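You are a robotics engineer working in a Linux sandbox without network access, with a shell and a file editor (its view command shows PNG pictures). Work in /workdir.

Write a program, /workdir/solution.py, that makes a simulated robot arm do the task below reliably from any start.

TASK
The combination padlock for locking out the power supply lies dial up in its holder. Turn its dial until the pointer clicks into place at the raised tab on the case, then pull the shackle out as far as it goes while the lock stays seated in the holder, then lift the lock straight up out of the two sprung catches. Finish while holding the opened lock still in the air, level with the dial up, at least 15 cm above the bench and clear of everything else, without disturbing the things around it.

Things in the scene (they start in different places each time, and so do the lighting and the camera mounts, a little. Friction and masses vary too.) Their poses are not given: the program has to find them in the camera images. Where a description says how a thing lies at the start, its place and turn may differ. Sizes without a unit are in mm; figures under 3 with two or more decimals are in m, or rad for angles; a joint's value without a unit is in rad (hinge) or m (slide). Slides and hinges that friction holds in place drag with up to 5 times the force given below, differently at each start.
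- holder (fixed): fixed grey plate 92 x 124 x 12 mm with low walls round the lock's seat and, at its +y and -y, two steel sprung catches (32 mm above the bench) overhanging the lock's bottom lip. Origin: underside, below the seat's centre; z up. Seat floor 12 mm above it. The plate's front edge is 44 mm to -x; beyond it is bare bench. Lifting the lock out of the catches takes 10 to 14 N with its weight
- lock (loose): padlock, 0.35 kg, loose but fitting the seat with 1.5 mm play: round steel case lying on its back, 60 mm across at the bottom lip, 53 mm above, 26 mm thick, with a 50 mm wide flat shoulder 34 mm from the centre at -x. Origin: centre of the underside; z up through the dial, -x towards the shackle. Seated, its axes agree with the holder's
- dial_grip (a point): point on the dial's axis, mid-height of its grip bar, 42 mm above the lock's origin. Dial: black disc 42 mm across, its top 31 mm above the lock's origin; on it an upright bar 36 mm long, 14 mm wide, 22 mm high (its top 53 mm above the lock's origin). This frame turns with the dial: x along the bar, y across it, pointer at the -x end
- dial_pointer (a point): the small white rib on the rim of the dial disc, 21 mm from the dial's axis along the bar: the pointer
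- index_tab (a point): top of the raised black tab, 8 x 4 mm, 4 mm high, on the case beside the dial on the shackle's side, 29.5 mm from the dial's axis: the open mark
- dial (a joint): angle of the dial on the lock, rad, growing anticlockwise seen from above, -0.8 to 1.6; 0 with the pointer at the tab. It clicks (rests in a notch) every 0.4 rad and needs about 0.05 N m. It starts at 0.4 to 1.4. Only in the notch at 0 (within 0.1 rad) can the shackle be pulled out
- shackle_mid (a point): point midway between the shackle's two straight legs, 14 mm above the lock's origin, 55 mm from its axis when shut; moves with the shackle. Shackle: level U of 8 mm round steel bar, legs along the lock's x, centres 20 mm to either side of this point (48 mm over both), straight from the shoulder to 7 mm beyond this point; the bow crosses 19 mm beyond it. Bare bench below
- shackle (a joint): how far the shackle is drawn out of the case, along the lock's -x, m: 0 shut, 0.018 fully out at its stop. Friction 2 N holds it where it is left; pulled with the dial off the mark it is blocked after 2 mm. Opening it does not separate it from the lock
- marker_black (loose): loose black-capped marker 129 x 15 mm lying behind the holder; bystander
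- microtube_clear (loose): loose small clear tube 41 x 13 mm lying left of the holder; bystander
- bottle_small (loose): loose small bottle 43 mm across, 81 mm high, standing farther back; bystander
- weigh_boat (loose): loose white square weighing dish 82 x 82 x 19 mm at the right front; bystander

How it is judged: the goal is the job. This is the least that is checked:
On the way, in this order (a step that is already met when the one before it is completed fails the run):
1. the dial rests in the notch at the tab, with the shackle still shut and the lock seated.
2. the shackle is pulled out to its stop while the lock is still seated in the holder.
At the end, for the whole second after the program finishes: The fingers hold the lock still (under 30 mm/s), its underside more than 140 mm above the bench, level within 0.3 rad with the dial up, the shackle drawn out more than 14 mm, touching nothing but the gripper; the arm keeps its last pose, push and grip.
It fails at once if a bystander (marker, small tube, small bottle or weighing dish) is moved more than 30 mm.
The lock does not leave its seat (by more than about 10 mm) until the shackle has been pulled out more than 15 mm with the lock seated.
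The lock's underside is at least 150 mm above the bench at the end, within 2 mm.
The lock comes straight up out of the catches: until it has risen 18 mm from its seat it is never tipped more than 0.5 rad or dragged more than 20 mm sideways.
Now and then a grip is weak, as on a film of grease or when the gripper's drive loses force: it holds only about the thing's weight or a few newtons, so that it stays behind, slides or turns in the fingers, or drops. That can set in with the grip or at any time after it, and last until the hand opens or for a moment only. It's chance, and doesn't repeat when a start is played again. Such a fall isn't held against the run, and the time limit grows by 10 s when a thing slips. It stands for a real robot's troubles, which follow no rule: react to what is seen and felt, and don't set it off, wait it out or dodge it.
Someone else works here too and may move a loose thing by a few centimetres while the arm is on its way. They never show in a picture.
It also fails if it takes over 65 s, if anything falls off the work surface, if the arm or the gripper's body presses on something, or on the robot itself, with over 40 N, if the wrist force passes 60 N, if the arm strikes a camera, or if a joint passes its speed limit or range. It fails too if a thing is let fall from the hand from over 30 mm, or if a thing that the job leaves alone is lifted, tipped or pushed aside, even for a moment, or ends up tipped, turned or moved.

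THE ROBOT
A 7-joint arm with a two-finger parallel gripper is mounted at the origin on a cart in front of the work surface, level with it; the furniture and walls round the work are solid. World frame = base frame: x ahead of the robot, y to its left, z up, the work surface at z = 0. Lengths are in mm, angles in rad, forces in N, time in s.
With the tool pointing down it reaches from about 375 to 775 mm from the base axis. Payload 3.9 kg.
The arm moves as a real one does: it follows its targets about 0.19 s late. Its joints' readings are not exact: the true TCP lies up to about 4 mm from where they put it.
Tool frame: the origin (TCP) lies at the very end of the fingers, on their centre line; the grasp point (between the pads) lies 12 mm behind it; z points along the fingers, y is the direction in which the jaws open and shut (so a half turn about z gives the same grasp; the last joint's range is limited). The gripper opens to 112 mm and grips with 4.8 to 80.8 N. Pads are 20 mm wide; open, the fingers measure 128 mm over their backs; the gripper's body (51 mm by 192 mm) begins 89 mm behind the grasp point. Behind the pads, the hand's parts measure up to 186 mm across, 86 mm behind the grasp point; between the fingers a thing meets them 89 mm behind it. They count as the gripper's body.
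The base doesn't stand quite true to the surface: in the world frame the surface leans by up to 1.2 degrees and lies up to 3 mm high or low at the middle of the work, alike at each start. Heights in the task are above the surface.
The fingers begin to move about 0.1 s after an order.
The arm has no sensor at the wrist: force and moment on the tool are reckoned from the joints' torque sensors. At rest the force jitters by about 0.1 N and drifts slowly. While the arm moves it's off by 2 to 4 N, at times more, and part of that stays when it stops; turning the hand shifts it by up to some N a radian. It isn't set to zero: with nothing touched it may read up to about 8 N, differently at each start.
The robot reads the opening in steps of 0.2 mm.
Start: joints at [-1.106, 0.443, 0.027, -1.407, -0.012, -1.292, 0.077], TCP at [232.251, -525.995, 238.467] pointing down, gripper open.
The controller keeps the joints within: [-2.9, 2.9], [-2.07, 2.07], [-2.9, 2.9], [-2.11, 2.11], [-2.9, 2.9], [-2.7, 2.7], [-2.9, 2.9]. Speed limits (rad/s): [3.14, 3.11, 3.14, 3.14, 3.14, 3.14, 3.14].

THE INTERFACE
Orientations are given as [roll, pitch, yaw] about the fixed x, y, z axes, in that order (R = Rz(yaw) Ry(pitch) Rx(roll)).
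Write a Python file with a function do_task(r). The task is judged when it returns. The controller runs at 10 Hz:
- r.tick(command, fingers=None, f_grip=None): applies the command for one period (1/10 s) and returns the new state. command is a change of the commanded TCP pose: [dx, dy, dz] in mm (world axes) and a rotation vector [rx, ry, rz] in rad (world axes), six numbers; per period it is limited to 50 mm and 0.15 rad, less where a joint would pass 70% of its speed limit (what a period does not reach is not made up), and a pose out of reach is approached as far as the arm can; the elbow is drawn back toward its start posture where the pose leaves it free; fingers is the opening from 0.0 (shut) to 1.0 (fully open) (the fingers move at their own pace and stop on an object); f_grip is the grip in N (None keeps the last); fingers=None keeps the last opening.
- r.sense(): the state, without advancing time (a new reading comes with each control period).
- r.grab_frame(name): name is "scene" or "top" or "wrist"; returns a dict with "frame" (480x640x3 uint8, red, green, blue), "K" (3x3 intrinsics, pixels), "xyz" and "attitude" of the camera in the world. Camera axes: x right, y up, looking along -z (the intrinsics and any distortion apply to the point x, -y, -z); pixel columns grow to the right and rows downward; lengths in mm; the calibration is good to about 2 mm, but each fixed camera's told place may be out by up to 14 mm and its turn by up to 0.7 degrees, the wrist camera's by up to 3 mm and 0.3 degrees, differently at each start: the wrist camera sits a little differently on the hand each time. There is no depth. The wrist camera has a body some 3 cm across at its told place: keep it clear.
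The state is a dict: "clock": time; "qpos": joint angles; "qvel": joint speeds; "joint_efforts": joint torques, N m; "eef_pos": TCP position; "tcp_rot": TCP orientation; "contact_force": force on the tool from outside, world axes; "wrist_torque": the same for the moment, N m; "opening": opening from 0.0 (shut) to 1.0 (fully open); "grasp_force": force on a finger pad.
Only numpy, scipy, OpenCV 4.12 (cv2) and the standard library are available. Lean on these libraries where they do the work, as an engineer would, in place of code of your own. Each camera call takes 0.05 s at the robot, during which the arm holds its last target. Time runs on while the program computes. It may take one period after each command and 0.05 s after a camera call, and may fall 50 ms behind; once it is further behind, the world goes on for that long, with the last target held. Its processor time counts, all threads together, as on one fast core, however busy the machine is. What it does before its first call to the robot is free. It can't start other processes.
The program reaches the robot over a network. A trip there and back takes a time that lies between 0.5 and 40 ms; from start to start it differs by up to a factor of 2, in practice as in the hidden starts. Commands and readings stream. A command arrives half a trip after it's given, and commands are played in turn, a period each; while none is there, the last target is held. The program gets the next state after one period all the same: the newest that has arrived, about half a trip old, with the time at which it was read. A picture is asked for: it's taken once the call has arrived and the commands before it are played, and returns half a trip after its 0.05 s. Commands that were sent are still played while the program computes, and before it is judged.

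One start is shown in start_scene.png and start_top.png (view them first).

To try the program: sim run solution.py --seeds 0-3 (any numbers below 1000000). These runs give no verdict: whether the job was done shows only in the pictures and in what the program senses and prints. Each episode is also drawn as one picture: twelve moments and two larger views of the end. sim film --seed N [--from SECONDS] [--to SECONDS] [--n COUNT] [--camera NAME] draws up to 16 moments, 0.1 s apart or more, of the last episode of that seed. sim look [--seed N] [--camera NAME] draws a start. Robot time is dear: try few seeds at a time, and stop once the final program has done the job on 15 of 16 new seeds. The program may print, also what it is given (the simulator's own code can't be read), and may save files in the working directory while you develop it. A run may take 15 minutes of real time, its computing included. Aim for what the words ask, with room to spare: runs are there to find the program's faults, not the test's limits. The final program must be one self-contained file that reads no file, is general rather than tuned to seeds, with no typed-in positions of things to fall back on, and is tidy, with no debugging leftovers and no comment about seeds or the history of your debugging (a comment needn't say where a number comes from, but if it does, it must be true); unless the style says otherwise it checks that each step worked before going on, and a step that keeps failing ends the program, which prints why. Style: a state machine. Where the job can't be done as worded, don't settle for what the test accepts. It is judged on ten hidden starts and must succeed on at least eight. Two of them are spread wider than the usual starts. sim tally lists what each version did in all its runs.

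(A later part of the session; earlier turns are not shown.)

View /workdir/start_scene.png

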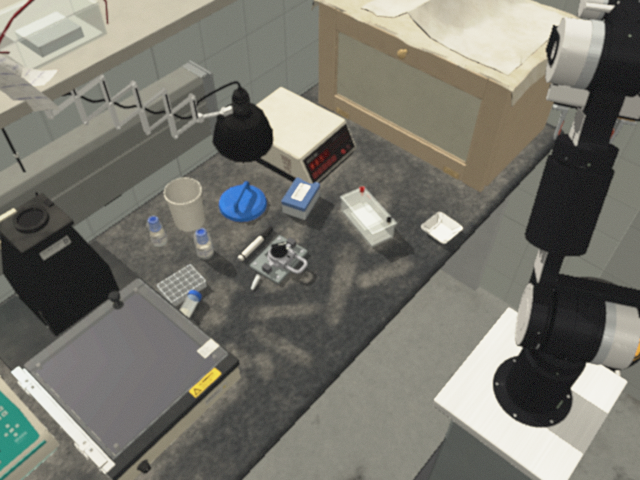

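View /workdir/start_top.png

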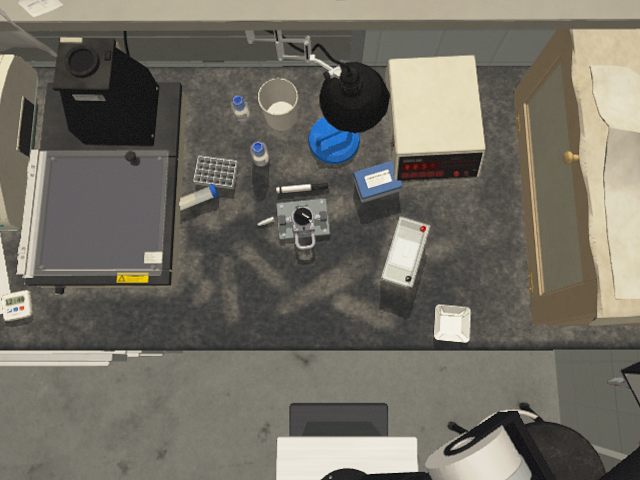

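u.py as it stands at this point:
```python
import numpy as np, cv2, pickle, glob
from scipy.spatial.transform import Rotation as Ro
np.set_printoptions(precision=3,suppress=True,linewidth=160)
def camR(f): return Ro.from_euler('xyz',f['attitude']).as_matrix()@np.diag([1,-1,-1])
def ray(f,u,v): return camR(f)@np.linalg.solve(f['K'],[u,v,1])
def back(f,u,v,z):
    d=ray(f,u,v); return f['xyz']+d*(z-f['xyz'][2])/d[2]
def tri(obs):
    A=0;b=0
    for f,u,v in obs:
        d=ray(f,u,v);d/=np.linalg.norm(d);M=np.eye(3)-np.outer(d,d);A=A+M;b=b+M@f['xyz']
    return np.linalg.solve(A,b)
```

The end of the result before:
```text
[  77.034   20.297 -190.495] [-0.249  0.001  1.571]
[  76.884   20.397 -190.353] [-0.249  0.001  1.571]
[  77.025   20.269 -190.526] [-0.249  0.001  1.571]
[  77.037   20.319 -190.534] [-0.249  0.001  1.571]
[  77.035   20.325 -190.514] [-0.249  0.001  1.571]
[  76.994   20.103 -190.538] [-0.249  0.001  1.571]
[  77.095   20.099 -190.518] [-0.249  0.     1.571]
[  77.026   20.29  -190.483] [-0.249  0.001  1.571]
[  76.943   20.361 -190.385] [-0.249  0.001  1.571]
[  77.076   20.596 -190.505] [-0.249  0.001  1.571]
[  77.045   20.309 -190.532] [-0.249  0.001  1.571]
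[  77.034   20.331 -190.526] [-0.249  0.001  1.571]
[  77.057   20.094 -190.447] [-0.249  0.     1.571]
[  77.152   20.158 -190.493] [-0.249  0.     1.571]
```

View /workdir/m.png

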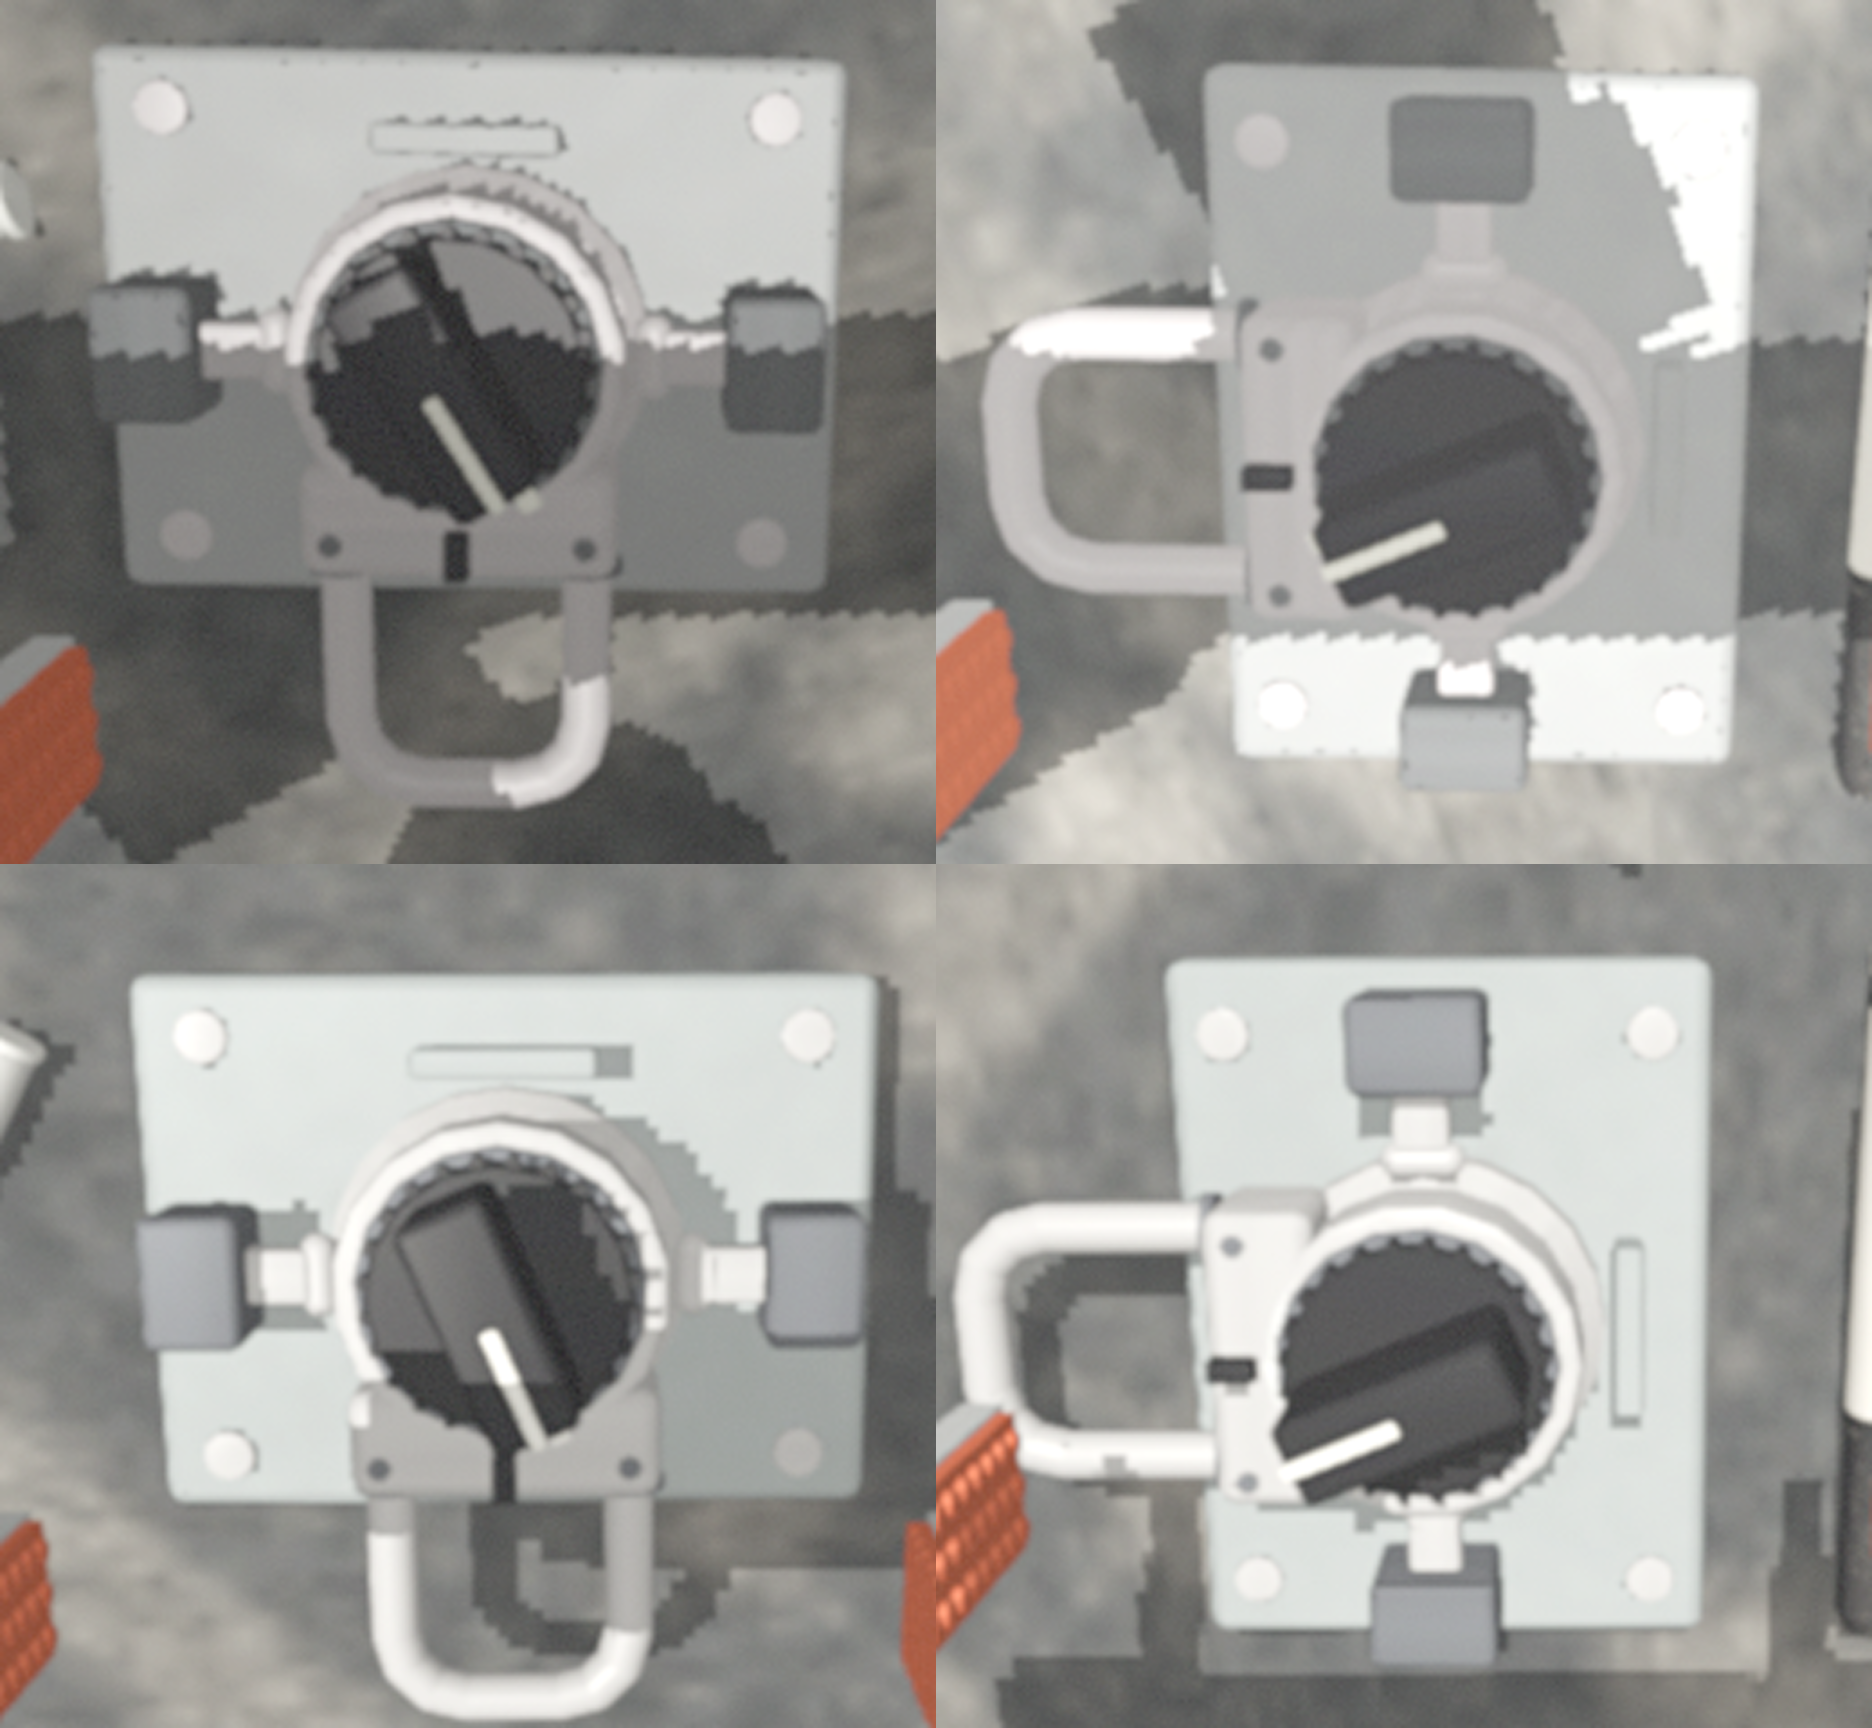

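```bash
cd /workdir; cat > t1.py <<'E'
from u import *
A=pickle.load(open('d/p1_547.pkl','rb'))[2];B=pickle.load(open('d/p1_632.pkl','rb'))[2]
o=[pickle.load(open(p,'rb')) for p in sorted(glob.glob('d/p0*'))]
o.sort(key=lambda a:a['top']['xyz'][2]); C=o[0]['wrist'];C['s']=o[0]['s']
def proj(f,P):
    q=(np.array(P,float)-f['xyz'])@camR(f)@f['K'].T;return q[:,:2]/q[:,2:]
rows=[]
for f in (A[0],B[0],C,A[3]):
    R=Ro.from_euler('xyz',f['s']['tcp_rot']);h=f['s']['opening']*56
    im=cv2.resize(f['frame'][265:390,60:460,::-1],None,fx=4,fy=4,interpolation=cv2.INTER_CUBIC)
    for sg in (-1,1):
        uv=proj(f,R.apply([[10,sg*h,-35],[10,sg*h,0],[-10,sg*h,0],[-10,sg*h,-35]])+f['s']['eef_pos'])
        cv2.polylines(im,[np.int32((uv-[60,265]+.5)*4)],True,(0,255,0))
    rows.append(im)
cv2.imwrite('m.png',np.vstack(rows))
# holder frame by PnP on plate corners
def px(p,u,v,ox,oy): return (np.array(p,float)-[ox,oy]+.5)/3.6-.5+[u-130,v-120]
P=np.array([[48,62,12],[48,-62,12],[-44,-62,12],[-44,62,12]],float)
views=[(lambda p:px(p,270,220,0,864),[(130,976),(878,976),(860,1497),(170,1501)]),(lambda p:px(p,260,250,936,864),[(1712,957),(1701,1627),(1212,1627),(1164,959)])]
F=[]
for g,c in views:
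    ok,rv,tv=cv2.solvePnP(P,g(c),B[0]['K'],None,flags=cv2.SOLVEPNP_IPPE);R=cv2.Rodrigues(rv)[0]
    F.append(dict(K=B[0]['K'],xyz=(-R.T@tv).ravel(),attitude=Ro.from_matrix(R.T@np.diag([1,-1,-1])).as_euler('xyz')));print(F[-1]['xyz'],F[-1]['attitude'])
for n,a,b in [('bolt',(199,1036),(1652,1032)),('bolt',(807,1035),(1647,1579)),('bolt',(229,1456),(1221,1033)),('riv',(379,1468),(1231,1246)),('riv',(630,1467),(1247,1482)),('stripe0',(488,1331),(1400,1428)),('stripe1',(541,1449),(1281,1477)),('blk',(188,1283),(1412,1046)),('blk',(815,1276),(1434,1620)),('tab',(504,1478),(1231,1370)),('wall',(410,1062),(1628,1243)),('roller',(318,1275),(1422,1160))]:
    print(n,tri([(F[0],*views[0][0](a)),(F[1],*views[1][0](b))]))
for z in (14,18,20,22,24,26): print(z,back(F[0],*views[0][0]((505,1087)),z),back(F[1],*views[1][0]((1552,1205)),z),np.linalg.norm(back(F[1],*views[1][0]((1552,1205)),z)[:2]))
E
python3 t1.py
```

View /workdir/m.png

```text
[ -33.653   74.379 -241.653] [-2.932  0.2    0.021]
[  28.227  -12.463 -262.936] [-3.142  0.002  0.   ]
bolt [ -6.504 -25.258 -55.237]
bolt [  23.774   15.383 -105.467]
bolt [-50.485 -16.818  70.453]
riv [-32.609   8.912  46.445]
riv [ -6.62   32.482 -61.656]
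stripe0 [-5.607 16.681  3.99 ]
stripe1 [-10.651  30.845 -28.983]
blk [ -84.15  -131.563  563.84 ]
blk [ 13.844  30.064 -93.841]
tab [-17.36   24.441 -20.584]
wall [  6.685 -17.609 -18.667]
roller [-28.841 -45.174 209.918]
14 [ -1.399 -30.113  14.   ] [ 20.489 -22.232  14.   ] 30.23403760523616
18 [ -0.894 -31.748  18.   ] [ 20.378 -22.374  18.   ] 30.262580772116532
20 [ -0.642 -32.566  20.   ] [ 20.322 -22.444  20.   ] 30.27724358241047
22 [ -0.39  -33.383  22.   ] [ 20.266 -22.515  22.   ] 30.29216670786084
24 [ -0.137 -34.201  24.   ] [ 20.21  -22.585  24.   ] 30.3073497639356
26 [  0.115 -35.018  26.   ] [ 20.154 -22.656  26.   ] 30.32279236018181
```

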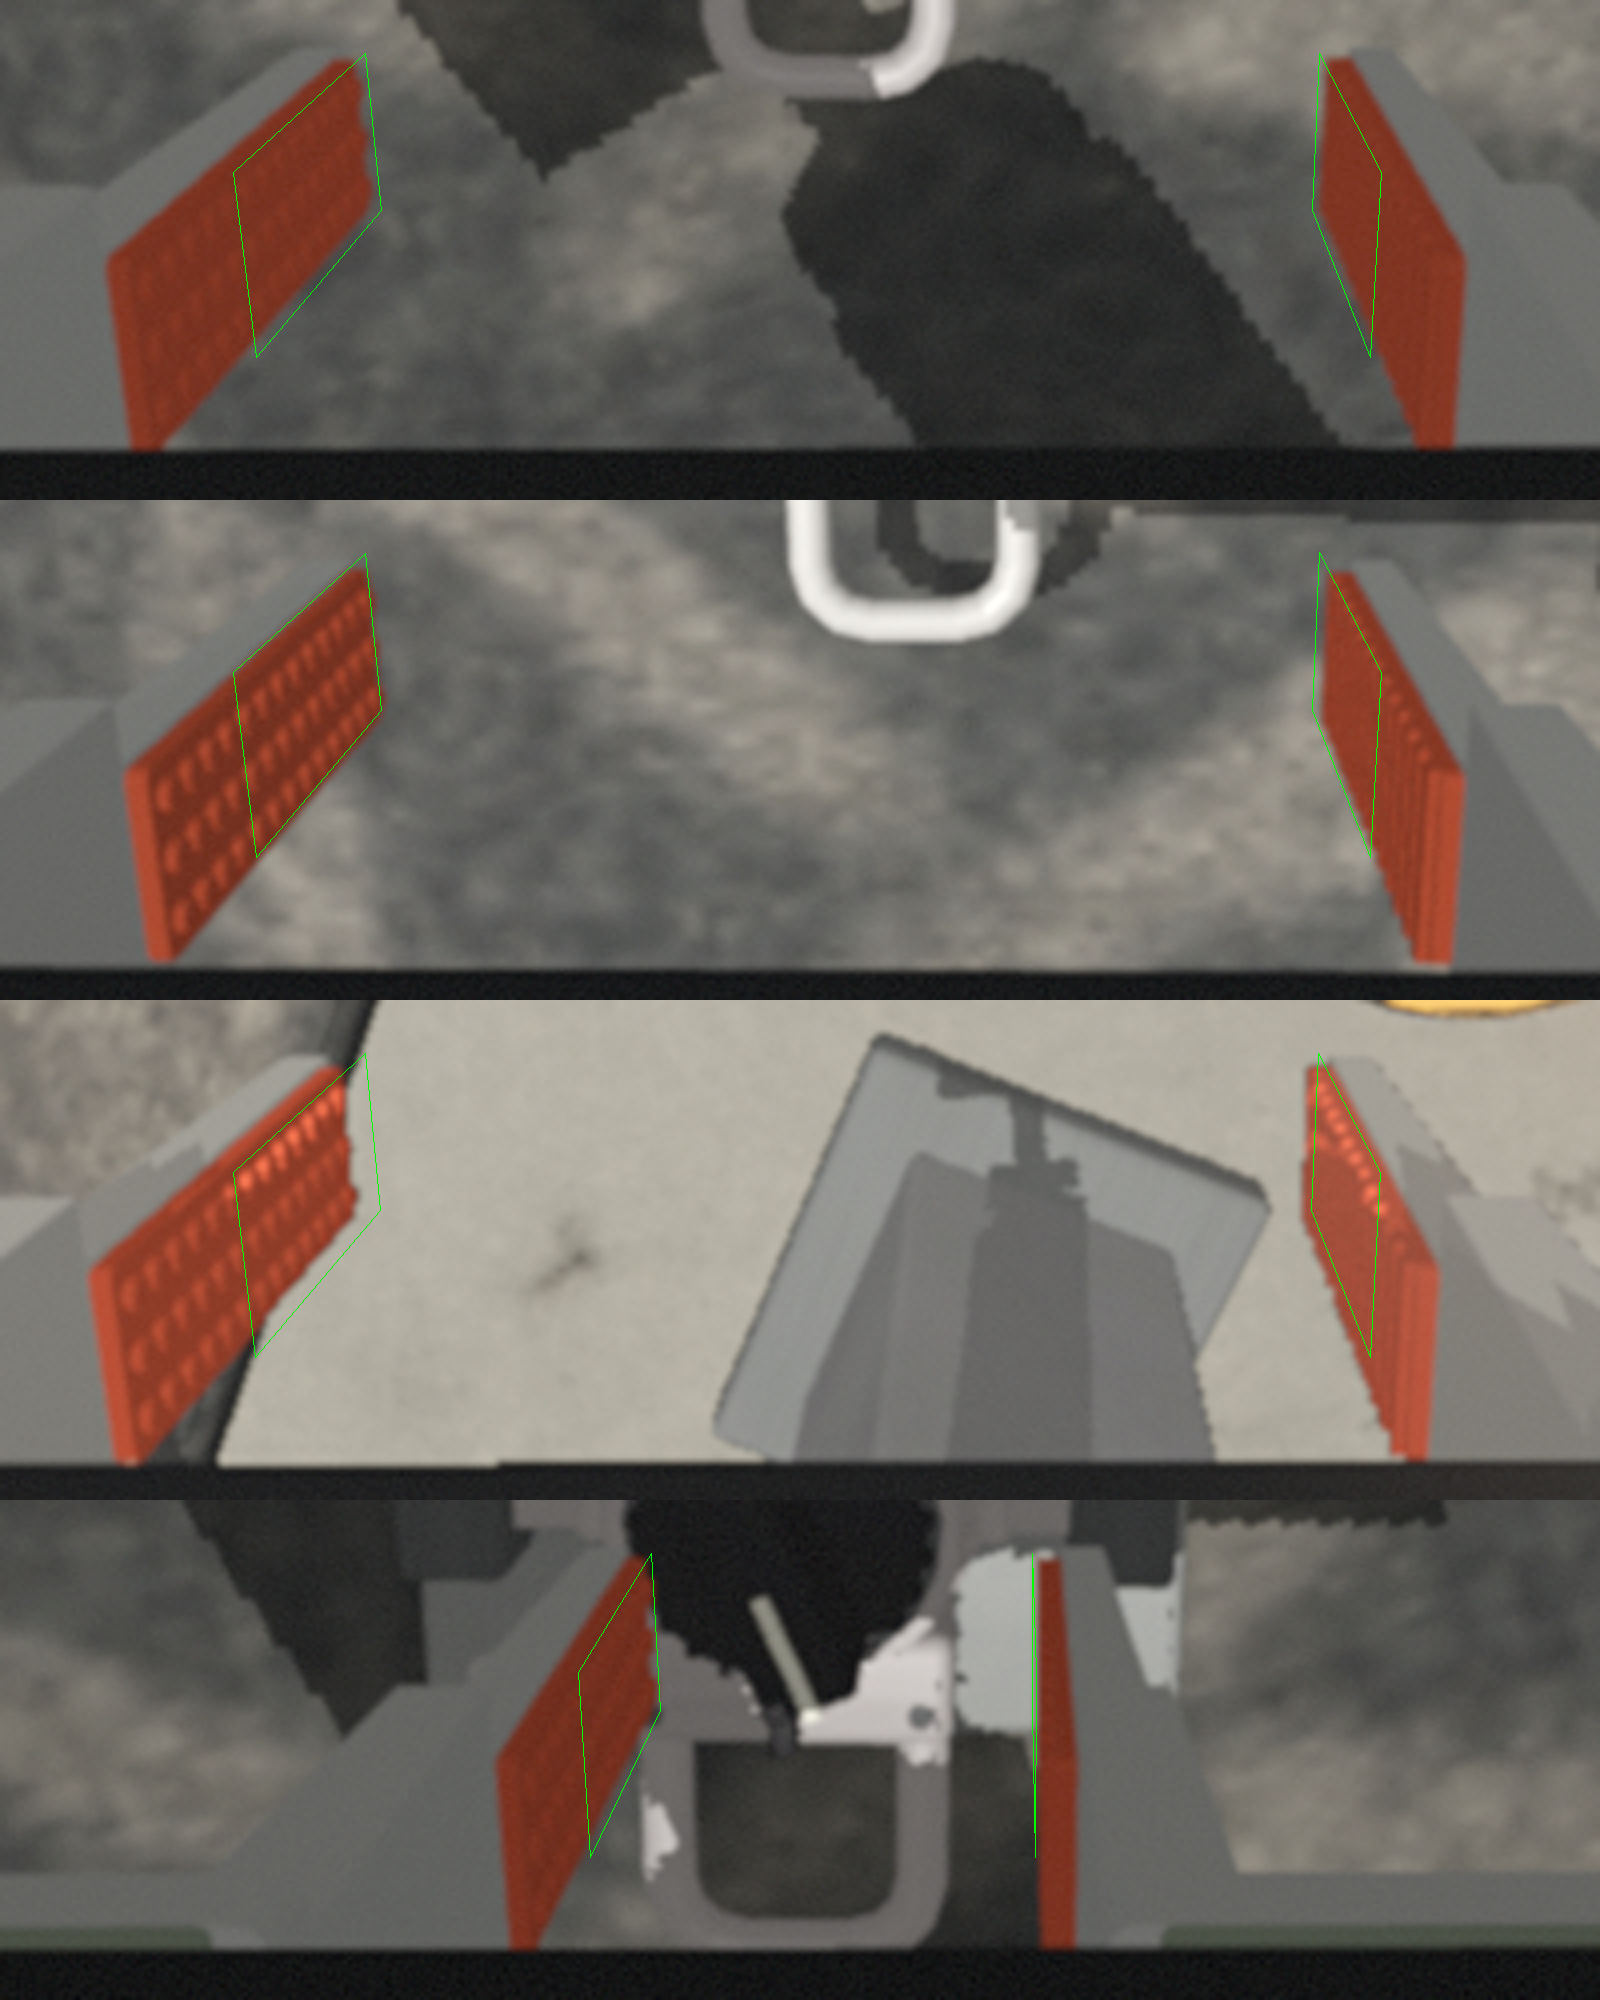

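```bash
cd /workdir; sed -i 's/SOLVEPNP_IPPE/SOLVEPNP_SQPNP/' t1.py; cat >> t1.py <<'E'
from scipy.optimize import least_squares
import itertools
D=np.array([[np.cos(a),np.sin(a)] for a in np.arange(24)*np.pi/12]); D=D[D[:,1]<.8]
def sup(f):
    im=cv2.resize(f['frame'],None,fx=3,fy=3).astype(float);red=(im[...,0]-im[...,1])
    m=(im[...,0]>1.6*im[...,1])&(red>25); m=(red>np.median(red[m])*.5);m[:750]=0
    n,l,st,c=cv2.connectedComponentsWithStats(m.astype(np.uint8));ids=sorted(np.argsort(-st[1:,4])[:2]+1,key=lambda i:c[i,0])
    return [(((np.argwhere(l==i)[:,::-1]+.5)/3-.5)@D.T).max(0) for i in ids]
fs=[A[0],B[0],C,A[6],B[6],A[3],B[3]];idx=[0,1,2,0,1,0,1];S=[sup(f) for f in fs]
Rc=Ro.from_euler('xyz',[-.249,.001,1.571]).as_matrix();tc=np.array([77.04,20.32,-190.52])
def res(p):
    w,y0,y1,z0,z1=p[:5];out=[]
    for f,i,s in zip(fs,idx,S):
        for sg,ss in zip((-1,1),s):
            h=56*f['s']['opening'];P=np.array(list(itertools.product((-w,w),(sg*(h+y0),sg*(h+y1)),(z0,z1))))
            q=(P-tc-p[5+3*i:8+3*i])@Rc@f['K'].T;out.append(((q[:,:2]/q[:,2:])@D.T).max(0)-ss)
    return np.r_[np.concatenate(out),p[5:]*.2]
r=least_squares(res,np.r_[10,0,3,0,-55,np.zeros(9)]);print(r.x,r.fun.std())
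E
python3 t1.py
```

```text
[ 48.506 -15.08  276.289] [-0.251 -0.018 -1.571]
[ 29.645  79.076 275.015] [-0.258  0.003 -0.002]
bolt [38.11  50.128 16.787]
bolt [ 38.017 -49.831  16.402]
bolt [-34.046  50.009  16.348]
riv [-28.097  19.9    42.281]
riv [-28.296 -20.     41.545]
stripe0 [ 0.777  0.121 69.679]
stripe1 [-16.181  -6.97   70.418]
blk [ 0.31  50.041 34.559]
blk [  0.412 -50.255  31.165]
tab [-29.169   0.019  43.872]
wall [34.144 15.156 21.952]
roller [ 0.369 30.653 27.872]
14 [29.791  0.406 14.   ] [20.841 19.918 14.   ] 28.828174120268958
18 [30.077  0.17  18.   ] [20.976 20.824 18.   ] 29.557424699177993
20 [30.219  0.052 20.   ] [21.044 21.277 20.   ] 29.925913554518193
22 [30.362 -0.066 22.   ] [21.111 21.731 22.   ] 30.29685303021337
24 [30.505 -0.184 24.   ] [21.179 22.184 24.   ] 30.670154209477612
26 [30.648 -0.303 26.   ] [21.246 22.637 26.   ] 31.045731899390947
[  9.186   0.15    2.835  -2.677 -53.71   -1.079  -0.383   0.602   1.082  -0.814  -0.798   0.111   1.593   0.196] 0.5237084443969664
```

```bash
cd /workdir; for s in 10 11 12 13 14 15 16 17 18 19 20 21; do sim look --seed $s --camera wrist >/dev/null; done; ls -t pics | head -13 | tr '\n' ' '; cat >> t1.py <<'E'
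import os
ps=sorted(glob.glob('pics/look_*'),key=os.path.getmtime)[-12:]
for k,p in enumerate(ps):
    f=dict(C);f['frame']=cv2.imread(p)[...,::-1];fs.append(f);idx.append(3+k);S.append(sup(f))
r=least_squares(res,np.r_[10,0,3,0,-55,np.zeros(45)]);print(r.x[:5],r.x[5:].reshape(-1,3),r.fun.std())
E
python3 t1.py | tail -16
```

```text
look_17.png look_16.png look_15.png look_14.png look_13.png look_12.png look_11.png look_10.png look_9.png look_8.png look_7.png look_6.png film_4_3.png [  9.186   0.15    2.835  -2.677 -53.71   -1.079  -0.383   0.602   1.082  -0.814  -0.798   0.111   1.593   0.196] 0.5237084443969664
[  9.19    0.192   2.793  -3.151 -54.195] [[-1.098 -0.387  0.168]
 [ 1.062 -0.818 -1.231]
 [ 0.093  1.589 -0.244]
 [ 0.653  1.546 -2.199]
 [ 1.222 -1.436 -1.648]
 [-2.047 -0.072  1.247]
 [-1.036 -2.01   0.323]
 [ 0.14  -1.04  -0.146]
 [-1.479  2.373  1.336]
 [ 0.398  0.056  0.766]
 [-2.92  -0.002  1.004]
 [ 0.546 -0.844  1.214]
 [-0.672  1.091 -0.606]
 [-1.097 -0.48   0.114]
 [-2.272 -0.595 -0.1  ]] 0.5071949846902553
```

```bash
cd /workdir; cat > solution.py <<'E'
"""Open the combination padlock and lift it out of its holder.

A state machine: FIND -> INSPECT -> (TURN_DIAL | PULL_SHACKLE | GRASP -> LIFT).
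INSPECT measures the lock with the wrist camera and picks the step that is still
to be done, so each step is checked, and repeated if it did not work.
Units: mm, rad, N, s.
"""
import itertools
from collections import Counter

import cv2
import numpy as np
from scipy.ndimage import map_coordinates
from scipy.optimize import least_squares
from scipy.spatial.transform import Rotation

UP = np.array([0.0, 0.0, 1.0])
PERIOD = 0.1
STROKE = 112.0          # full opening of the jaws
BODY_ROW = 366          # the gripper's body hides the wrist picture below this row

SEAT_HEIGHT = 12.0      # seat floor above the bench
BAR_WIDTH = 14.0        # across the dial's grip bar
SHACKLE_WIDTH = 48.0    # over both legs
SHACKLE_TRAVEL = 18.0
CASE_LENGTH = 60.5      # from the flat shoulder to the back of the case

# Places of the TCP in the lock's frame.
LOOK_POINT = (-45.0, 0.0, 72.0)
DIAL_POINT = (0.0, 0.0, 35.5)
SHACKLE_POINT = (-57.0, 0.0, 4.0)
CASE_POINT = (-3.75, 0.0, 11.0)
CLEAR_HEIGHT = 72.0     # above the lock's origin the fingers pass over the dial
FINAL_HEIGHT = 175.0    # of the lock's underside above the bench

DIAL_TOLERANCE = 0.06
MAX_TRIES = 4


class Failure(Exception):
    """The job cannot be carried on."""


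def wrap(angle):
    return (angle + np.pi) % (2 * np.pi) - np.pi


def corners(xs, ys, zs):
    return np.array(list(itertools.product(xs, ys, zs)), float)


# ---------------------------------------------------------------- models

class Pose:
    """Position, roll, pitch, yaw, dial angle and shackle travel in one vector."""

    def __init__(self, vector):
        self.vector = np.array(vector, float)
        self.position = self.vector[:3]
        self.rotation = Rotation.from_euler("xyz", self.vector[3:6])
        self.yaw, self.dial, self.shackle = self.vector[5:]
        self.axes = self.rotation.as_matrix().T
        self.tilt = np.arccos(min(1.0, self.axes[2, 2]))

    def world(self, points):
        return np.asarray(points, float) @ self.axes + self.position

    def but(self, position=None, **named):
        vector = self.vector.copy()
        if position is not None:
            vector[:3] = position
        for name, value in named.items():
            vector[3 + ("roll", "pitch", "yaw", "dial", "shackle").index(name)] = value
        return Pose(vector)


# An edge model has a row for each sample: its point, then the way to its brighter side.

def line(start, end, z, count):
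    """A straight edge, brighter on its left."""
    start, end = np.array(start, float), np.array(end, float)
    along = (end - start) / np.linalg.norm(end - start)
    xy = start + np.outer((np.arange(count) + 0.5) / count, end - start)
    return np.c_[xy, np.tile([z, -along[1], along[0], 0], (count, 1))]


def arc(centre, radius, z, count, start=0.0, end=2 * np.pi):
    """A round edge, brighter inside."""
    angle = start + (end - start) * (np.arange(count) + 0.5) / count
    out = np.c_[np.cos(angle), np.sin(angle)]
    return np.c_[centre + radius * out, np.full(count, z), -out, np.zeros(count)]


def box(x0, x1, y0, y1, z, count_x, count_y):
    """A rectangle, brighter inside."""
    return np.vstack([line((x0, y0), (x1, y0), z, count_x), line((x1, y0), (x1, y1), z, count_y),
                      line((x1, y1), (x0, y1), z, count_x), line((x0, y1), (x0, y0), z, count_y)])


def dark(edges):
    return edges * [1, 1, 1, -1, -1, -1]


def both_sides(*edges):
    half = np.vstack(edges)
    return np.vstack([half, half * [1, -1, 1, 1, -1, 1]])


# Plate, bolts and catch blocks, from the centre of the seat floor.
HOLDER = np.vstack([box(-44, 48, -62, 62, -0.5, 20, 26),
                    both_sides(arc((38, 50), 4.2, 1.5, 8), arc((-34, 50), 4.2, 1.5, 8),
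                               dark(box(-11, 11, 42, 58, 19, 4, 4)))])
# Dial disc, tab, rivets and the shackle's legs beside the shoulder.
CASE = np.vstack([dark(arc((0, 0), 21.3, 29.5, 48)), dark(box(-33.5, -25.5, -2, 2, 29, 5, 2)),
                  both_sides(dark(arc((-28.5, 20), 1.9, 26, 6)),
                             line((-46, 24), (-62, 24), 14, 8), line((-62, 16), (-46, 16), 14, 8))])
# The white stripe on the bar's top, which runs towards the pointer.
STRIPE = box(-17.5, 0.5, -1.3, 1.3, 53, 14, 1)
BOW = both_sides(line((-78, 8), (-78, 0), 14, 4), line((-70, 0), (-70, 8), 14, 4),
                 arc((-62, 8), 15.7, 14, 8, np.pi / 2, np.pi),
                 dark(arc((-62, 8), 7.7, 14, 5, np.pi / 2, np.pi)))
BAR_CORNERS = corners((-18.5, 18.5), (-7.5, 7.5), (31, 53))


def placed(edges, pose):
    return np.c_[pose.world(edges[:, :3]), edges[:, 3:] @ pose.axes]


def dial_frame(pose):
    return Pose([0, 0, 0, 0, 0, pose.dial, 0, 0])


def holder_edges(pose):
    return placed(HOLDER, pose)


def stripe_edges(pose):
    return placed(placed(STRIPE, dial_frame(pose)), pose)


def bow_edges(pose):
    return placed(BOW - [pose.shackle, 0, 0, 0, 0, 0], pose)


def body_edges(pose):
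    return np.vstack([placed(CASE, pose), bow_edges(pose)])


def lock_edges(pose):
    return np.vstack([body_edges(pose), stripe_edges(pose)])


def seated_edges(pose):
    return np.vstack([body_edges(pose), holder_edges(pose)])


# ---------------------------------------------------------------- vision

class View:
    """A picture with its camera, and the picture's brightness gradient."""

    def __init__(self, shot, shift=0.0):
        self.rgb = shot["frame"]
        self.K = np.asarray(shot["K"], float)
        self.centre = np.asarray(shot["xyz"], float) + shift
        self.R = Rotation.from_euler("xyz", shot["attitude"]).as_matrix() @ np.diag([1, -1, -1])
        # The logarithm makes an edge as strong in shadow as in light.
        grey = np.log(cv2.cvtColor(self.rgb, cv2.COLOR_RGB2GRAY).astype(np.float32) + 40)
        self.gradient = np.dstack([cv2.Sobel(grey, -1, 1, 0), cv2.Sobel(grey, -1, 0, 1)]) / 8
        self.visible = np.ones(grey.shape, np.uint8)

    def project(self, points):
        rays = (points - self.centre) @ self.R @ self.K.T
        return rays[:, :2] / rays[:, 2:]

    def project_edges(self, edges):
        """Pixels of the edge samples, and unit normals to their brighter side."""
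        pixels = self.project(edges[:, :3])
        normals = self.project(edges[:, :3] + edges[:, 3:]) - pixels
        return pixels, normals / np.linalg.norm(normals, axis=1, keepdims=True)

    def hide(self, pixels):
        """Leave the convex hull of the pixels out of all measurements."""
        cv2.fillConvexPoly(self.visible, cv2.convexHull(np.int32(pixels)), 0)
        self.gradient[self.visible == 0] = 0

    def slope(self, pixels, normals):
        at = [pixels[..., 1], pixels[..., 0]]
        return sum(map_coordinates(self.gradient[..., i], at, order=1) * normals[..., i]
                   for i in (0, 1))

    def support(self, edges):
        """How well the picture shows those of the edges that are in sight, at most 1."""
        pixels, normals = self.project_edges(edges)
        seen = map_coordinates(self.visible, pixels.T[::-1], order=0).sum()
        return np.tanh(self.slope(pixels, normals) / 0.02).sum() / max(seen, 0.4 * len(edges))


def search(view, model, guess, reach, yaws, step):
    """Slide and turn a model over a plan view around a guess; return the best pose."""
    half, margin = int(reach / step), int(125 / step)
    level = guess.position[2] + 15
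    plan_to_world = np.array([[step, 0, guess.position[0] - (half + margin) * step],
                              [0, step, guess.position[1] - (half + margin) * step],
                              [0, 0, level]])
    plan_to_picture = view.K @ view.R.T @ (plan_to_world - np.outer(view.centre, UP))
    field = cv2.GaussianBlur(view.gradient, (0, 0), 0.5)
    field /= np.linalg.norm(field, axis=2, keepdims=True) + 0.02
    field = cv2.warpPerspective(field, plan_to_picture, (2 * (half + margin) + 1,) * 2,
                                flags=cv2.INTER_LINEAR | cv2.WARP_INVERSE_MAP)
    found = []
    for yaw in yaws:
        pixels, normals = view.project_edges(model(guess.but(yaw=yaw)))
        cells = cv2.perspectiveTransform(pixels[None], np.linalg.inv(plan_to_picture))[0]
        cells = np.rint(cells).astype(int) - half
        template = np.zeros((2 * margin + 1, 2 * margin + 1, 2), np.float32)
        np.add.at(template, (cells[:, 1], cells[:, 0]), normals)
        _, score, _, cell = cv2.minMaxLoc(cv2.matchTemplate(field, template, cv2.TM_CCORR))
        found.append((score, yaw, cell))
    _, yaw, cell = max(found)
    return guess.but(guess.position + np.r_[(np.array(cell) - half) * step, 0], yaw=yaw)


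def fit(views, model, guess, spread, reaches=(5, 3, 2)):
    """Draw a model onto the nearest edges. spread: how unsure each entry of the guess is."""
    spread = np.array(spread, float)
    free = spread > 0

    def posed(change):
        vector = guess.vector.copy()
        vector[free] += change * spread[free]
        return Pose(vector)

    def match(view, edges, reach):
        pixels, normals = view.project_edges(edges)
        offsets = np.arange(-reach, reach + 0.1, 0.5)
        slopes = view.slope(pixels[:, None] + offsets[:, None] * normals[:, None], normals[:, None])
        best = offsets[np.argmax(slopes * np.exp(-0.5 * (offsets / reach) ** 2), axis=1)]
        before, peak, after = (view.slope(pixels + (best + d)[:, None] * normals, normals)
                               for d in (-1, 0, 1))
        best += np.clip(0.5 * (after - before) / np.maximum(2 * peak - before - after, 1e-6), -1, 1)
        weights = np.clip((peak - 0.008) / 0.03, 0, 1)
        return pixels + best[:, None] * normals, normals * weights[:, None]

    def residuals(change, matches):
        points = model(posed(change))[:, :3]
        misses = [((view.project(points) - targets) * normals).sum(axis=1) / 0.6
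                  for view, (targets, normals) in zip(views, matches)]
        return np.concatenate(misses + [change])

    change = np.zeros(free.sum())
    for reach in reaches:
        edges = model(posed(change))
        matches = [match(view, edges, reach) for view in views]
        change = least_squares(residuals, change, loss="cauchy", args=(matches,), max_nfev=8).x
    return posed(change)


def scan(view, model, pose, joint, values):
    """The pose with the value of one joint that the picture supports best."""
    return max((pose.but(**{joint: value}) for value in values),
               key=lambda candidate: view.support(model(candidate)))


def read_joints(view, pose):
    pose = scan(view, stripe_edges, pose, "dial", np.arange(-0.9, 1.7, 0.04))
    return scan(view, bow_edges, pose, "shackle", np.arange(0, SHACKLE_TRAVEL + 0.1, 0.5))


def mount_error(view, state):
    """The wrist camera's true place less its told one, in tool axes, from the red pads."""
    red, green = (view.rgb[..., i].astype(float) for i in (0, 1))
    hand = Rotation.from_euler("xyz", state["tcp_rot"])
    gap = state["opening"] * STROKE / 2
    # The outline's extent is compared in all directions but down, where the body may cut it.
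    angles = np.radians(np.arange(135, 406, 15))
    directions = np.array([np.cos(angles), np.sin(angles)])
    pads, extents = [], []
    for side in (-1, 1):
        pad = corners((-9.2, 9.2), side * (gap + np.array([0.2, 2.8])), (-3.0, -54.0))
        pad = hand.apply(pad) + state["eef_pos"]
        near = np.zeros(red.shape, np.uint8)
        cv2.fillConvexPoly(near, cv2.convexHull(np.int32(view.project(pad))), 1)
        redness = (red - green) * cv2.dilate(near, np.ones((31, 31), np.uint8))
        core = (redness > 15) & (red > 1.4 * green)
        if core.sum() < 300:
            raise Failure("the wrist camera does not show the finger pads")
        mask = np.uint8(cv2.resize(redness, None, fx=3, fy=3) > 0.5 * np.median(redness[core]))
        outlines, _ = cv2.findContours(mask, cv2.RETR_EXTERNAL, cv2.CHAIN_APPROX_SIMPLE)
        outline = (max(outlines, key=cv2.contourArea)[:, 0] + 0.5) / 3 - 0.5
        pads.append(pad)
        extents.append((outline @ directions).max(axis=0))

    def residuals(error):
        return np.concatenate([(view.project(pad - hand.apply(error)) @ directions).max(axis=0) - extent
                               for pad, extent in zip(pads, extents)])

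    return least_squares(residuals, np.zeros(3), loss="soft_l1").x


# ---------------------------------------------------------------- arm

def pointing_down(yaw):
    return Rotation.from_euler("xyz", [np.pi, 0, yaw])


class Arm:
    """Keeps the commanded pose and moves it smoothly."""

    def __init__(self, robot):
        self.robot = robot
        self.state = robot.sense()
        self.target = self.position.copy()
        self.attitude = self.rotation
        self.camera_error = mount_error(View(robot.grab_frame("wrist")), self.state)

    @property
    def position(self):
        return np.asarray(self.state["eef_pos"], float)

    @property
    def rotation(self):
        return Rotation.from_euler("xyz", self.state["tcp_rot"])

    @property
    def force(self):
        return np.asarray(self.state["contact_force"], float)

    @property
    def gap(self):
        return self.state["opening"] * STROKE

    def tick(self, shift=(0, 0, 0), turn=(0, 0, 0), gap=None, grip=None):
        fingers = None if gap is None else gap / STROKE
        self.state = self.robot.tick(np.r_[shift, turn].astype(float), fingers, grip)
        self.target = self.target + shift
        self.attitude = Rotation.from_rotvec(turn) * self.attitude

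    def steps(self, target, attitude=None, speed=300.0, turn_speed=1.5):
        """The shifts and turns of an eased straight move with these peak speeds."""
        shift = target - self.target
        turn = np.zeros(3) if attitude is None else (attitude * self.attitude.inv()).as_rotvec()
        duration = 1.5 * max(np.linalg.norm(shift) / speed, np.linalg.norm(turn) / turn_speed)
        t = np.linspace(0, 1, int(duration / PERIOD) + 3)
        return [(shift * share, turn * share) for share in np.diff(t * t * (3 - 2 * t))]

    def move(self, target, attitude=None, speed=300.0, gap=None):
        for shift, turn in self.steps(target, attitude, speed):
            self.tick(shift, turn, gap)

    def settle(self, within=1.0, patience=15):
        """Wait until the arm stands at its target."""
        for _ in range(patience):
            before = self.position
            self.tick()
            if (np.linalg.norm(self.position - self.target) < within
                    and np.linalg.norm(self.position - before) < 0.4
                    and (self.rotation * self.attitude.inv()).magnitude() < 0.01):
                break

    def lower(self, target, speed=70.0, limit=10.0):
        """Move until something presses back; tell whether the target was reached freely."""
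        rest = self.force
        way = (target - self.target) / max(np.linalg.norm(target - self.target), 1e-6)
        for step in self.steps(target, speed=speed) + [()] * 3:
            self.tick(*step)
            if (rest - self.force) @ way > limit:
                self.tick(self.position - self.target - way)
                return False
        return True

    def give(self, rest):
        """A small level shift that relieves a sideways load on the hand."""
        load = (self.force - rest) * [1, 1, 0]
        size = np.linalg.norm(load)
        return load / max(size, 1e-6) * np.clip(0.05 * (size - 4.0), 0, 0.6)

    def close(self, width, grip):
        """Shut the jaws, yielding sideways; tell whether they hold a thing of this width."""
        rest = self.force
        for count in range(20):
            before = self.gap
            self.tick(self.give(rest), gap=0.0, grip=min(grip, 15.0))
            if count > 2 and abs(self.gap - before) < 0.3:
                break
        for _ in range(3):
            self.tick(self.give(rest), grip=grip)
        return abs(self.gap - width) < 4.5

    def open(self, gap):
        for _ in range(15):
            self.tick(gap=gap)
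            if abs(self.gap - gap) < 3.0:
                break

    def look(self):
        """A wrist picture with the hand's own parts masked."""
        view = View(self.robot.grab_frame("wrist"), self.rotation.apply(self.camera_error))
        view.hide([(0, BODY_ROW), (640, BODY_ROW), (640, 480), (0, 480)])
        half = self.gap / 2
        finger = np.vstack([corners((-12, 12), (half - 1, half + 10), (1,)),
                            corners((-15, 15), (half - 1, half + 25), (-60,))])
        for side in (-1, 1):
            view.hide(view.project(self.rotation.apply(finger * [1, side, 1]) + self.position))
        return view


# ---------------------------------------------------------------- the job

class Job:
    """Each state is a method that returns the next state, or None when the job is done."""

    def __init__(self, robot):
        self.robot = robot
        self.arm = Arm(robot)
        self.seat = None
        self.lock = None
        self.tries = Counter()
        self.stop_felt = False

    def run(self):
        state = self.find
        while state is not None:
            state = state()

    def say(self, text):
        print(f"{self.arm.state['clock']:5.1f} s  {text}")

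    def attempt(self, step):
        self.tries[step] += 1
        if self.tries[step] > MAX_TRIES:
            raise Failure(f"could not {step} in {MAX_TRIES} tries")

    def rise(self):
        """Draw the fingers straight up until they clear the dial."""
        climb = self.lock.position[2] + CLEAR_HEIGHT - self.arm.target[2]
        if climb > 2:
            self.arm.move(self.arm.target + climb * UP, speed=200)

    def measure(self):
        """Update the seat and the lock in it from a wrist picture."""
        view = self.arm.look()
        before = self.seat
        self.seat = fit([view], holder_edges, self.seat, (3, 3, 3, 0.004, 0.004, 0.03, 0, 0))
        lock = read_joints(view, self.seat)
        lock = fit([view], body_edges, lock, (2, 2, 0, 0, 0, 0.06, 0, 2), (5, 3))
        lock = read_joints(view, lock)
        self.lock = fit([view], lock_edges, lock, (2, 2, 0, 0, 0, 0.06, 0.2, 2), (3, 2))
        self.say(f"seat {self.seat.vector[:6]} lock {self.seat.axes @ (self.lock.position - self.seat.position)} {self.lock.yaw - self.seat.yaw:.3f} "
                 f"dial {self.lock.dial:.3f} sh {self.lock.shackle:.2f} sup {np.array([view.support(holder_edges(self.seat))] + [view.support(m(self.lock)) for m in (body_edges, stripe_edges, bow_edges)])}")

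    def reach(self, point, turn, gap):
        """Put the open jaws round a point of the lock, turned against the lock's x axis."""
        def aim():
            return self.lock.world(point), self.lock.rotation * pointing_down(turn)

        place, attitude = aim()
        above = (CLEAR_HEIGHT - point[2]) * self.lock.axes[2]
        self.arm.move(place + above, attitude, gap=gap)
        self.arm.settle(within=1.5)
        return self.arm.lower(place)

    # States

    def find(self):
        view = View(self.robot.grab_frame("top"))
        middle = view.centre + view.R[:, 2] * (SEAT_HEIGHT - view.centre[2]) / view.R[2, 2]
        seat = search(view, seated_edges, Pose(np.r_[middle, np.zeros(5)]), 380,
                      np.arange(-1.5, 1.51, 0.1), 2.5)
        seat = fit([view], seated_edges, seat, (5, 5, 0, 0, 0, 0.1, 0, 0), (2, 1))
        self.say(f"top {seat.vector} {view.support(seated_edges(seat)):.2f}")
        arm = self.arm
        goal = seat.world(LOOK_POINT)
        self.swing(goal, seat.yaw)
        arm.move(goal)
        arm.settle(within=3)
        view = arm.look()
        seat = search(view, seated_edges, seat, 45, seat.yaw + np.arange(-0.09, 0.1, 0.03), 1.5)
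        self.seat = self.lock = fit([view], seated_edges, seat, (3, 3, 5, 0, 0, 0.05, 0, 0), (6, 4))
        return self.inspect

    def swing(self, goal, yaw):
        """Swing round the base at the present height, drawn in to pass the furniture."""
        arm = self.arm
        start, attitude = arm.target, arm.attitude
        end = np.r_[goal[:2], start[2]]
        bend = np.array([start[0], (start[1] + end[1]) / 2 - 100, start[2]])
        t = 0.0
        length = np.linalg.norm(end - start)
        for shift, turn in arm.steps(end, pointing_down(yaw), speed=420):
            t += np.linalg.norm(shift) / length
            arm.tick((1 - t) ** 2 * start + 2 * t * (1 - t) * bend + t * t * end - arm.target, turn)

    def inspect(self):
        self.rise()
        self.arm.move(self.lock.world(LOOK_POINT), pointing_down(self.lock.yaw), gap=STROKE)
        self.arm.open(STROKE)
        self.arm.settle(within=3)
        self.measure()
        if self.lock.shackle < 4 and abs(self.lock.dial) > DIAL_TOLERANCE:
            return self.turn_dial
        if self.lock.shackle < SHACKLE_TRAVEL - 1.2 or not self.stop_felt:
            return self.pull_shackle
        return self.grasp

    def turn_dial(self):
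        self.attempt("turn the dial to the tab")
        arm = self.arm
        if self.reach(DIAL_POINT, self.lock.dial, BAR_WIDTH + 22) and arm.close(BAR_WIDTH, 25):
            rest = arm.force
            for _, turn in arm.steps(arm.target, self.lock.rotation * pointing_down(-0.03), turn_speed=0.8) + [(0, np.zeros(3))] * 4:
                arm.tick(arm.give(rest), turn)
        arm.open(BAR_WIDTH + 22)
        return self.inspect

    def pull_shackle(self):
        self.attempt("pull the shackle out")
        arm = self.arm
        out = -self.lock.axes[0]
        point = np.array(SHACKLE_POINT) - [self.lock.shackle, 0, 0]
        self.stop_felt = False
        if self.reach(point, 0, SHACKLE_WIDTH + 18) and arm.close(SHACKLE_WIDTH, 30):
            rest, start = arm.force, arm.position
            left = SHACKLE_TRAVEL - self.lock.shackle
            for _ in range(50):
                travel = (arm.position - start) @ out
                self.stop_felt = (rest - arm.force) @ out > 18
                if self.stop_felt or travel > left + 7:
                    break
                arm.tick(out * (1.6 if travel < left - 5 else 0.6))
            self.say(f"pulled {travel:.1f} {self.stop_felt}")
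            arm.tick(out * ((arm.position - arm.target) @ out))
        arm.open(SHACKLE_WIDTH + 18)
        return self.inspect

    def grasp(self):
        self.attempt("lift the lock")
        if self.reach(CASE_POINT, np.pi / 2, CASE_LENGTH + 20) and self.arm.close(CASE_LENGTH, 70):
            return self.lift
        self.arm.open(CASE_LENGTH + 20)
        return self.inspect

    def lift(self):
        arm = self.arm
        arm.look()
        arm.move(arm.target + 25 * self.lock.axes[2], speed=30)
        arm.settle()
        arm.look()
        arm.move(arm.target + (FINAL_HEIGHT - 37) * UP, speed=150)
        arm.settle()
        arm.look()
        self.say(f"gap {arm.gap}")


def do_task(r):
    try:
        Job(r).run()
    except Failure as failure:
        print(f"Stopped: {failure}.")
E
cat > wrap.txt <<'E'

import pickle as _pk
np.set_printoptions(precision=3,suppress=True,linewidth=200)
class _Rec:
    def __init__(s,r): s.r=r;s.T=[];s.F=[];s.st=None
    def sense(s): s.st=s.r.sense();return s.st
    def tick(s,c,f=None,g=None):
        c,f,g=_hook(s,c,f,g)
        s.st=s.r.tick(c,f,g);s.T.append((c,f,g,s.st));return s.st
    def grab_frame(s,n):
        f=s.r.grab_frame(n);s.F.append(dict(f,name=n,s=s.st));return f
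def _hook(s,c,f,g): return c,f,g
_do=do_task
def do_task(r):
    q=_Rec(r)
    try: _do(q)
    finally:
        k='%d'%([f for f in q.F if f['name']=='top'][0]['xyz'][2]*100%100000)
        print('log',k);_pk.dump((q.T,q.F),open('d/r%s.pkl'%k,'wb'))
E
cat > tr.py <<'E'
import sys
from u import *
T,F=pickle.load(open('d/r%s.pkl'%sys.argv[1],'rb'));a,b=map(float,sys.argv[2:4]);k=int(sys.argv[4]) if len(sys.argv)>4 else 1
np.set_printoptions(precision=1)
p=F[0]['s']['eef_pos'].copy()
for i,(c,f,g,s) in enumerate(T):
    p+=c[:3]
    if a<=s['clock']<=b and i%k==0: print('%.1f'%s['clock'],s['eef_pos'],'e',s['eef_pos']-p,'yaw %.3f'%s['tcp_rot'][2],'F',s['contact_force'],'Mz %.2f gap %.1f g %.1f'%(s['wrist_torque'][2],s['opening']*112,s['grasp_force']))
E
cat solution.py wrap.txt > dev.py; sim run dev.py --seeds 3
```

```text
seed 3: ran (51.41 s, 0.19 s of it while the program computed)
  peaks (forces smoothed over 0.04 s; joint_speed as a share of its limit): {'wrist_N': 45.6, 'joint_speed': 0.4}
  printed:
      0.0 s  top [548.56   50.2    12.      0.      0.     -0.332   0.      0.   ] 0.93
      5.5 s  seat [548.611  64.64   12.162   0.019   0.013  -0.319] lock [-0.907  0.183 -0.015] 0.002 dial 0.540 sh 0.81 sup [0.758 0.927 0.997 1.   ]
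     12.7 s  seat [548.538  64.833  12.081   0.019   0.015  -0.318] lock [ 0.261  0.959 -0.015] 0.031 dial -0.149 sh 0.55 sup [0.74  0.351 0.977 0.559]
     18.4 s  seat [548.517  64.749  12.007   0.02    0.015  -0.319] lock [ 0.488  1.116 -0.015] 0.032 dial -0.151 sh 0.56 sup [0.71  0.337 0.971 0.508]
     24.4 s  seat [548.526  64.758  12.049   0.02    0.016  -0.319] lock [ 0.169  1.029 -0.018] 0.033 dial -0.053 sh 0.28 sup [0.719 0.331 0.997 0.488]
     30.8 s  pulled 21.0 True
     33.0 s  seat [548.511  64.805  12.027   0.02    0.016  -0.318] lock [-2.412 -0.257 -0.033] 0.010 dial 0.073 sh 18.57 sup [0.714 0.821 0.992 0.988]
     41.0 s  seat [548.484  64.96   12.042   0.021   0.016  -0.318] lock [-0.429 -0.055 -0.006] 0.013 dial 0.066 sh 19.46 sup [0.751 0.767 0.88  0.987]
     50.0 s  gap 59.670722569134696
    log 37414
seed 3 drawn, picture: /workdir/pics/film_5_3.png
1 run
```

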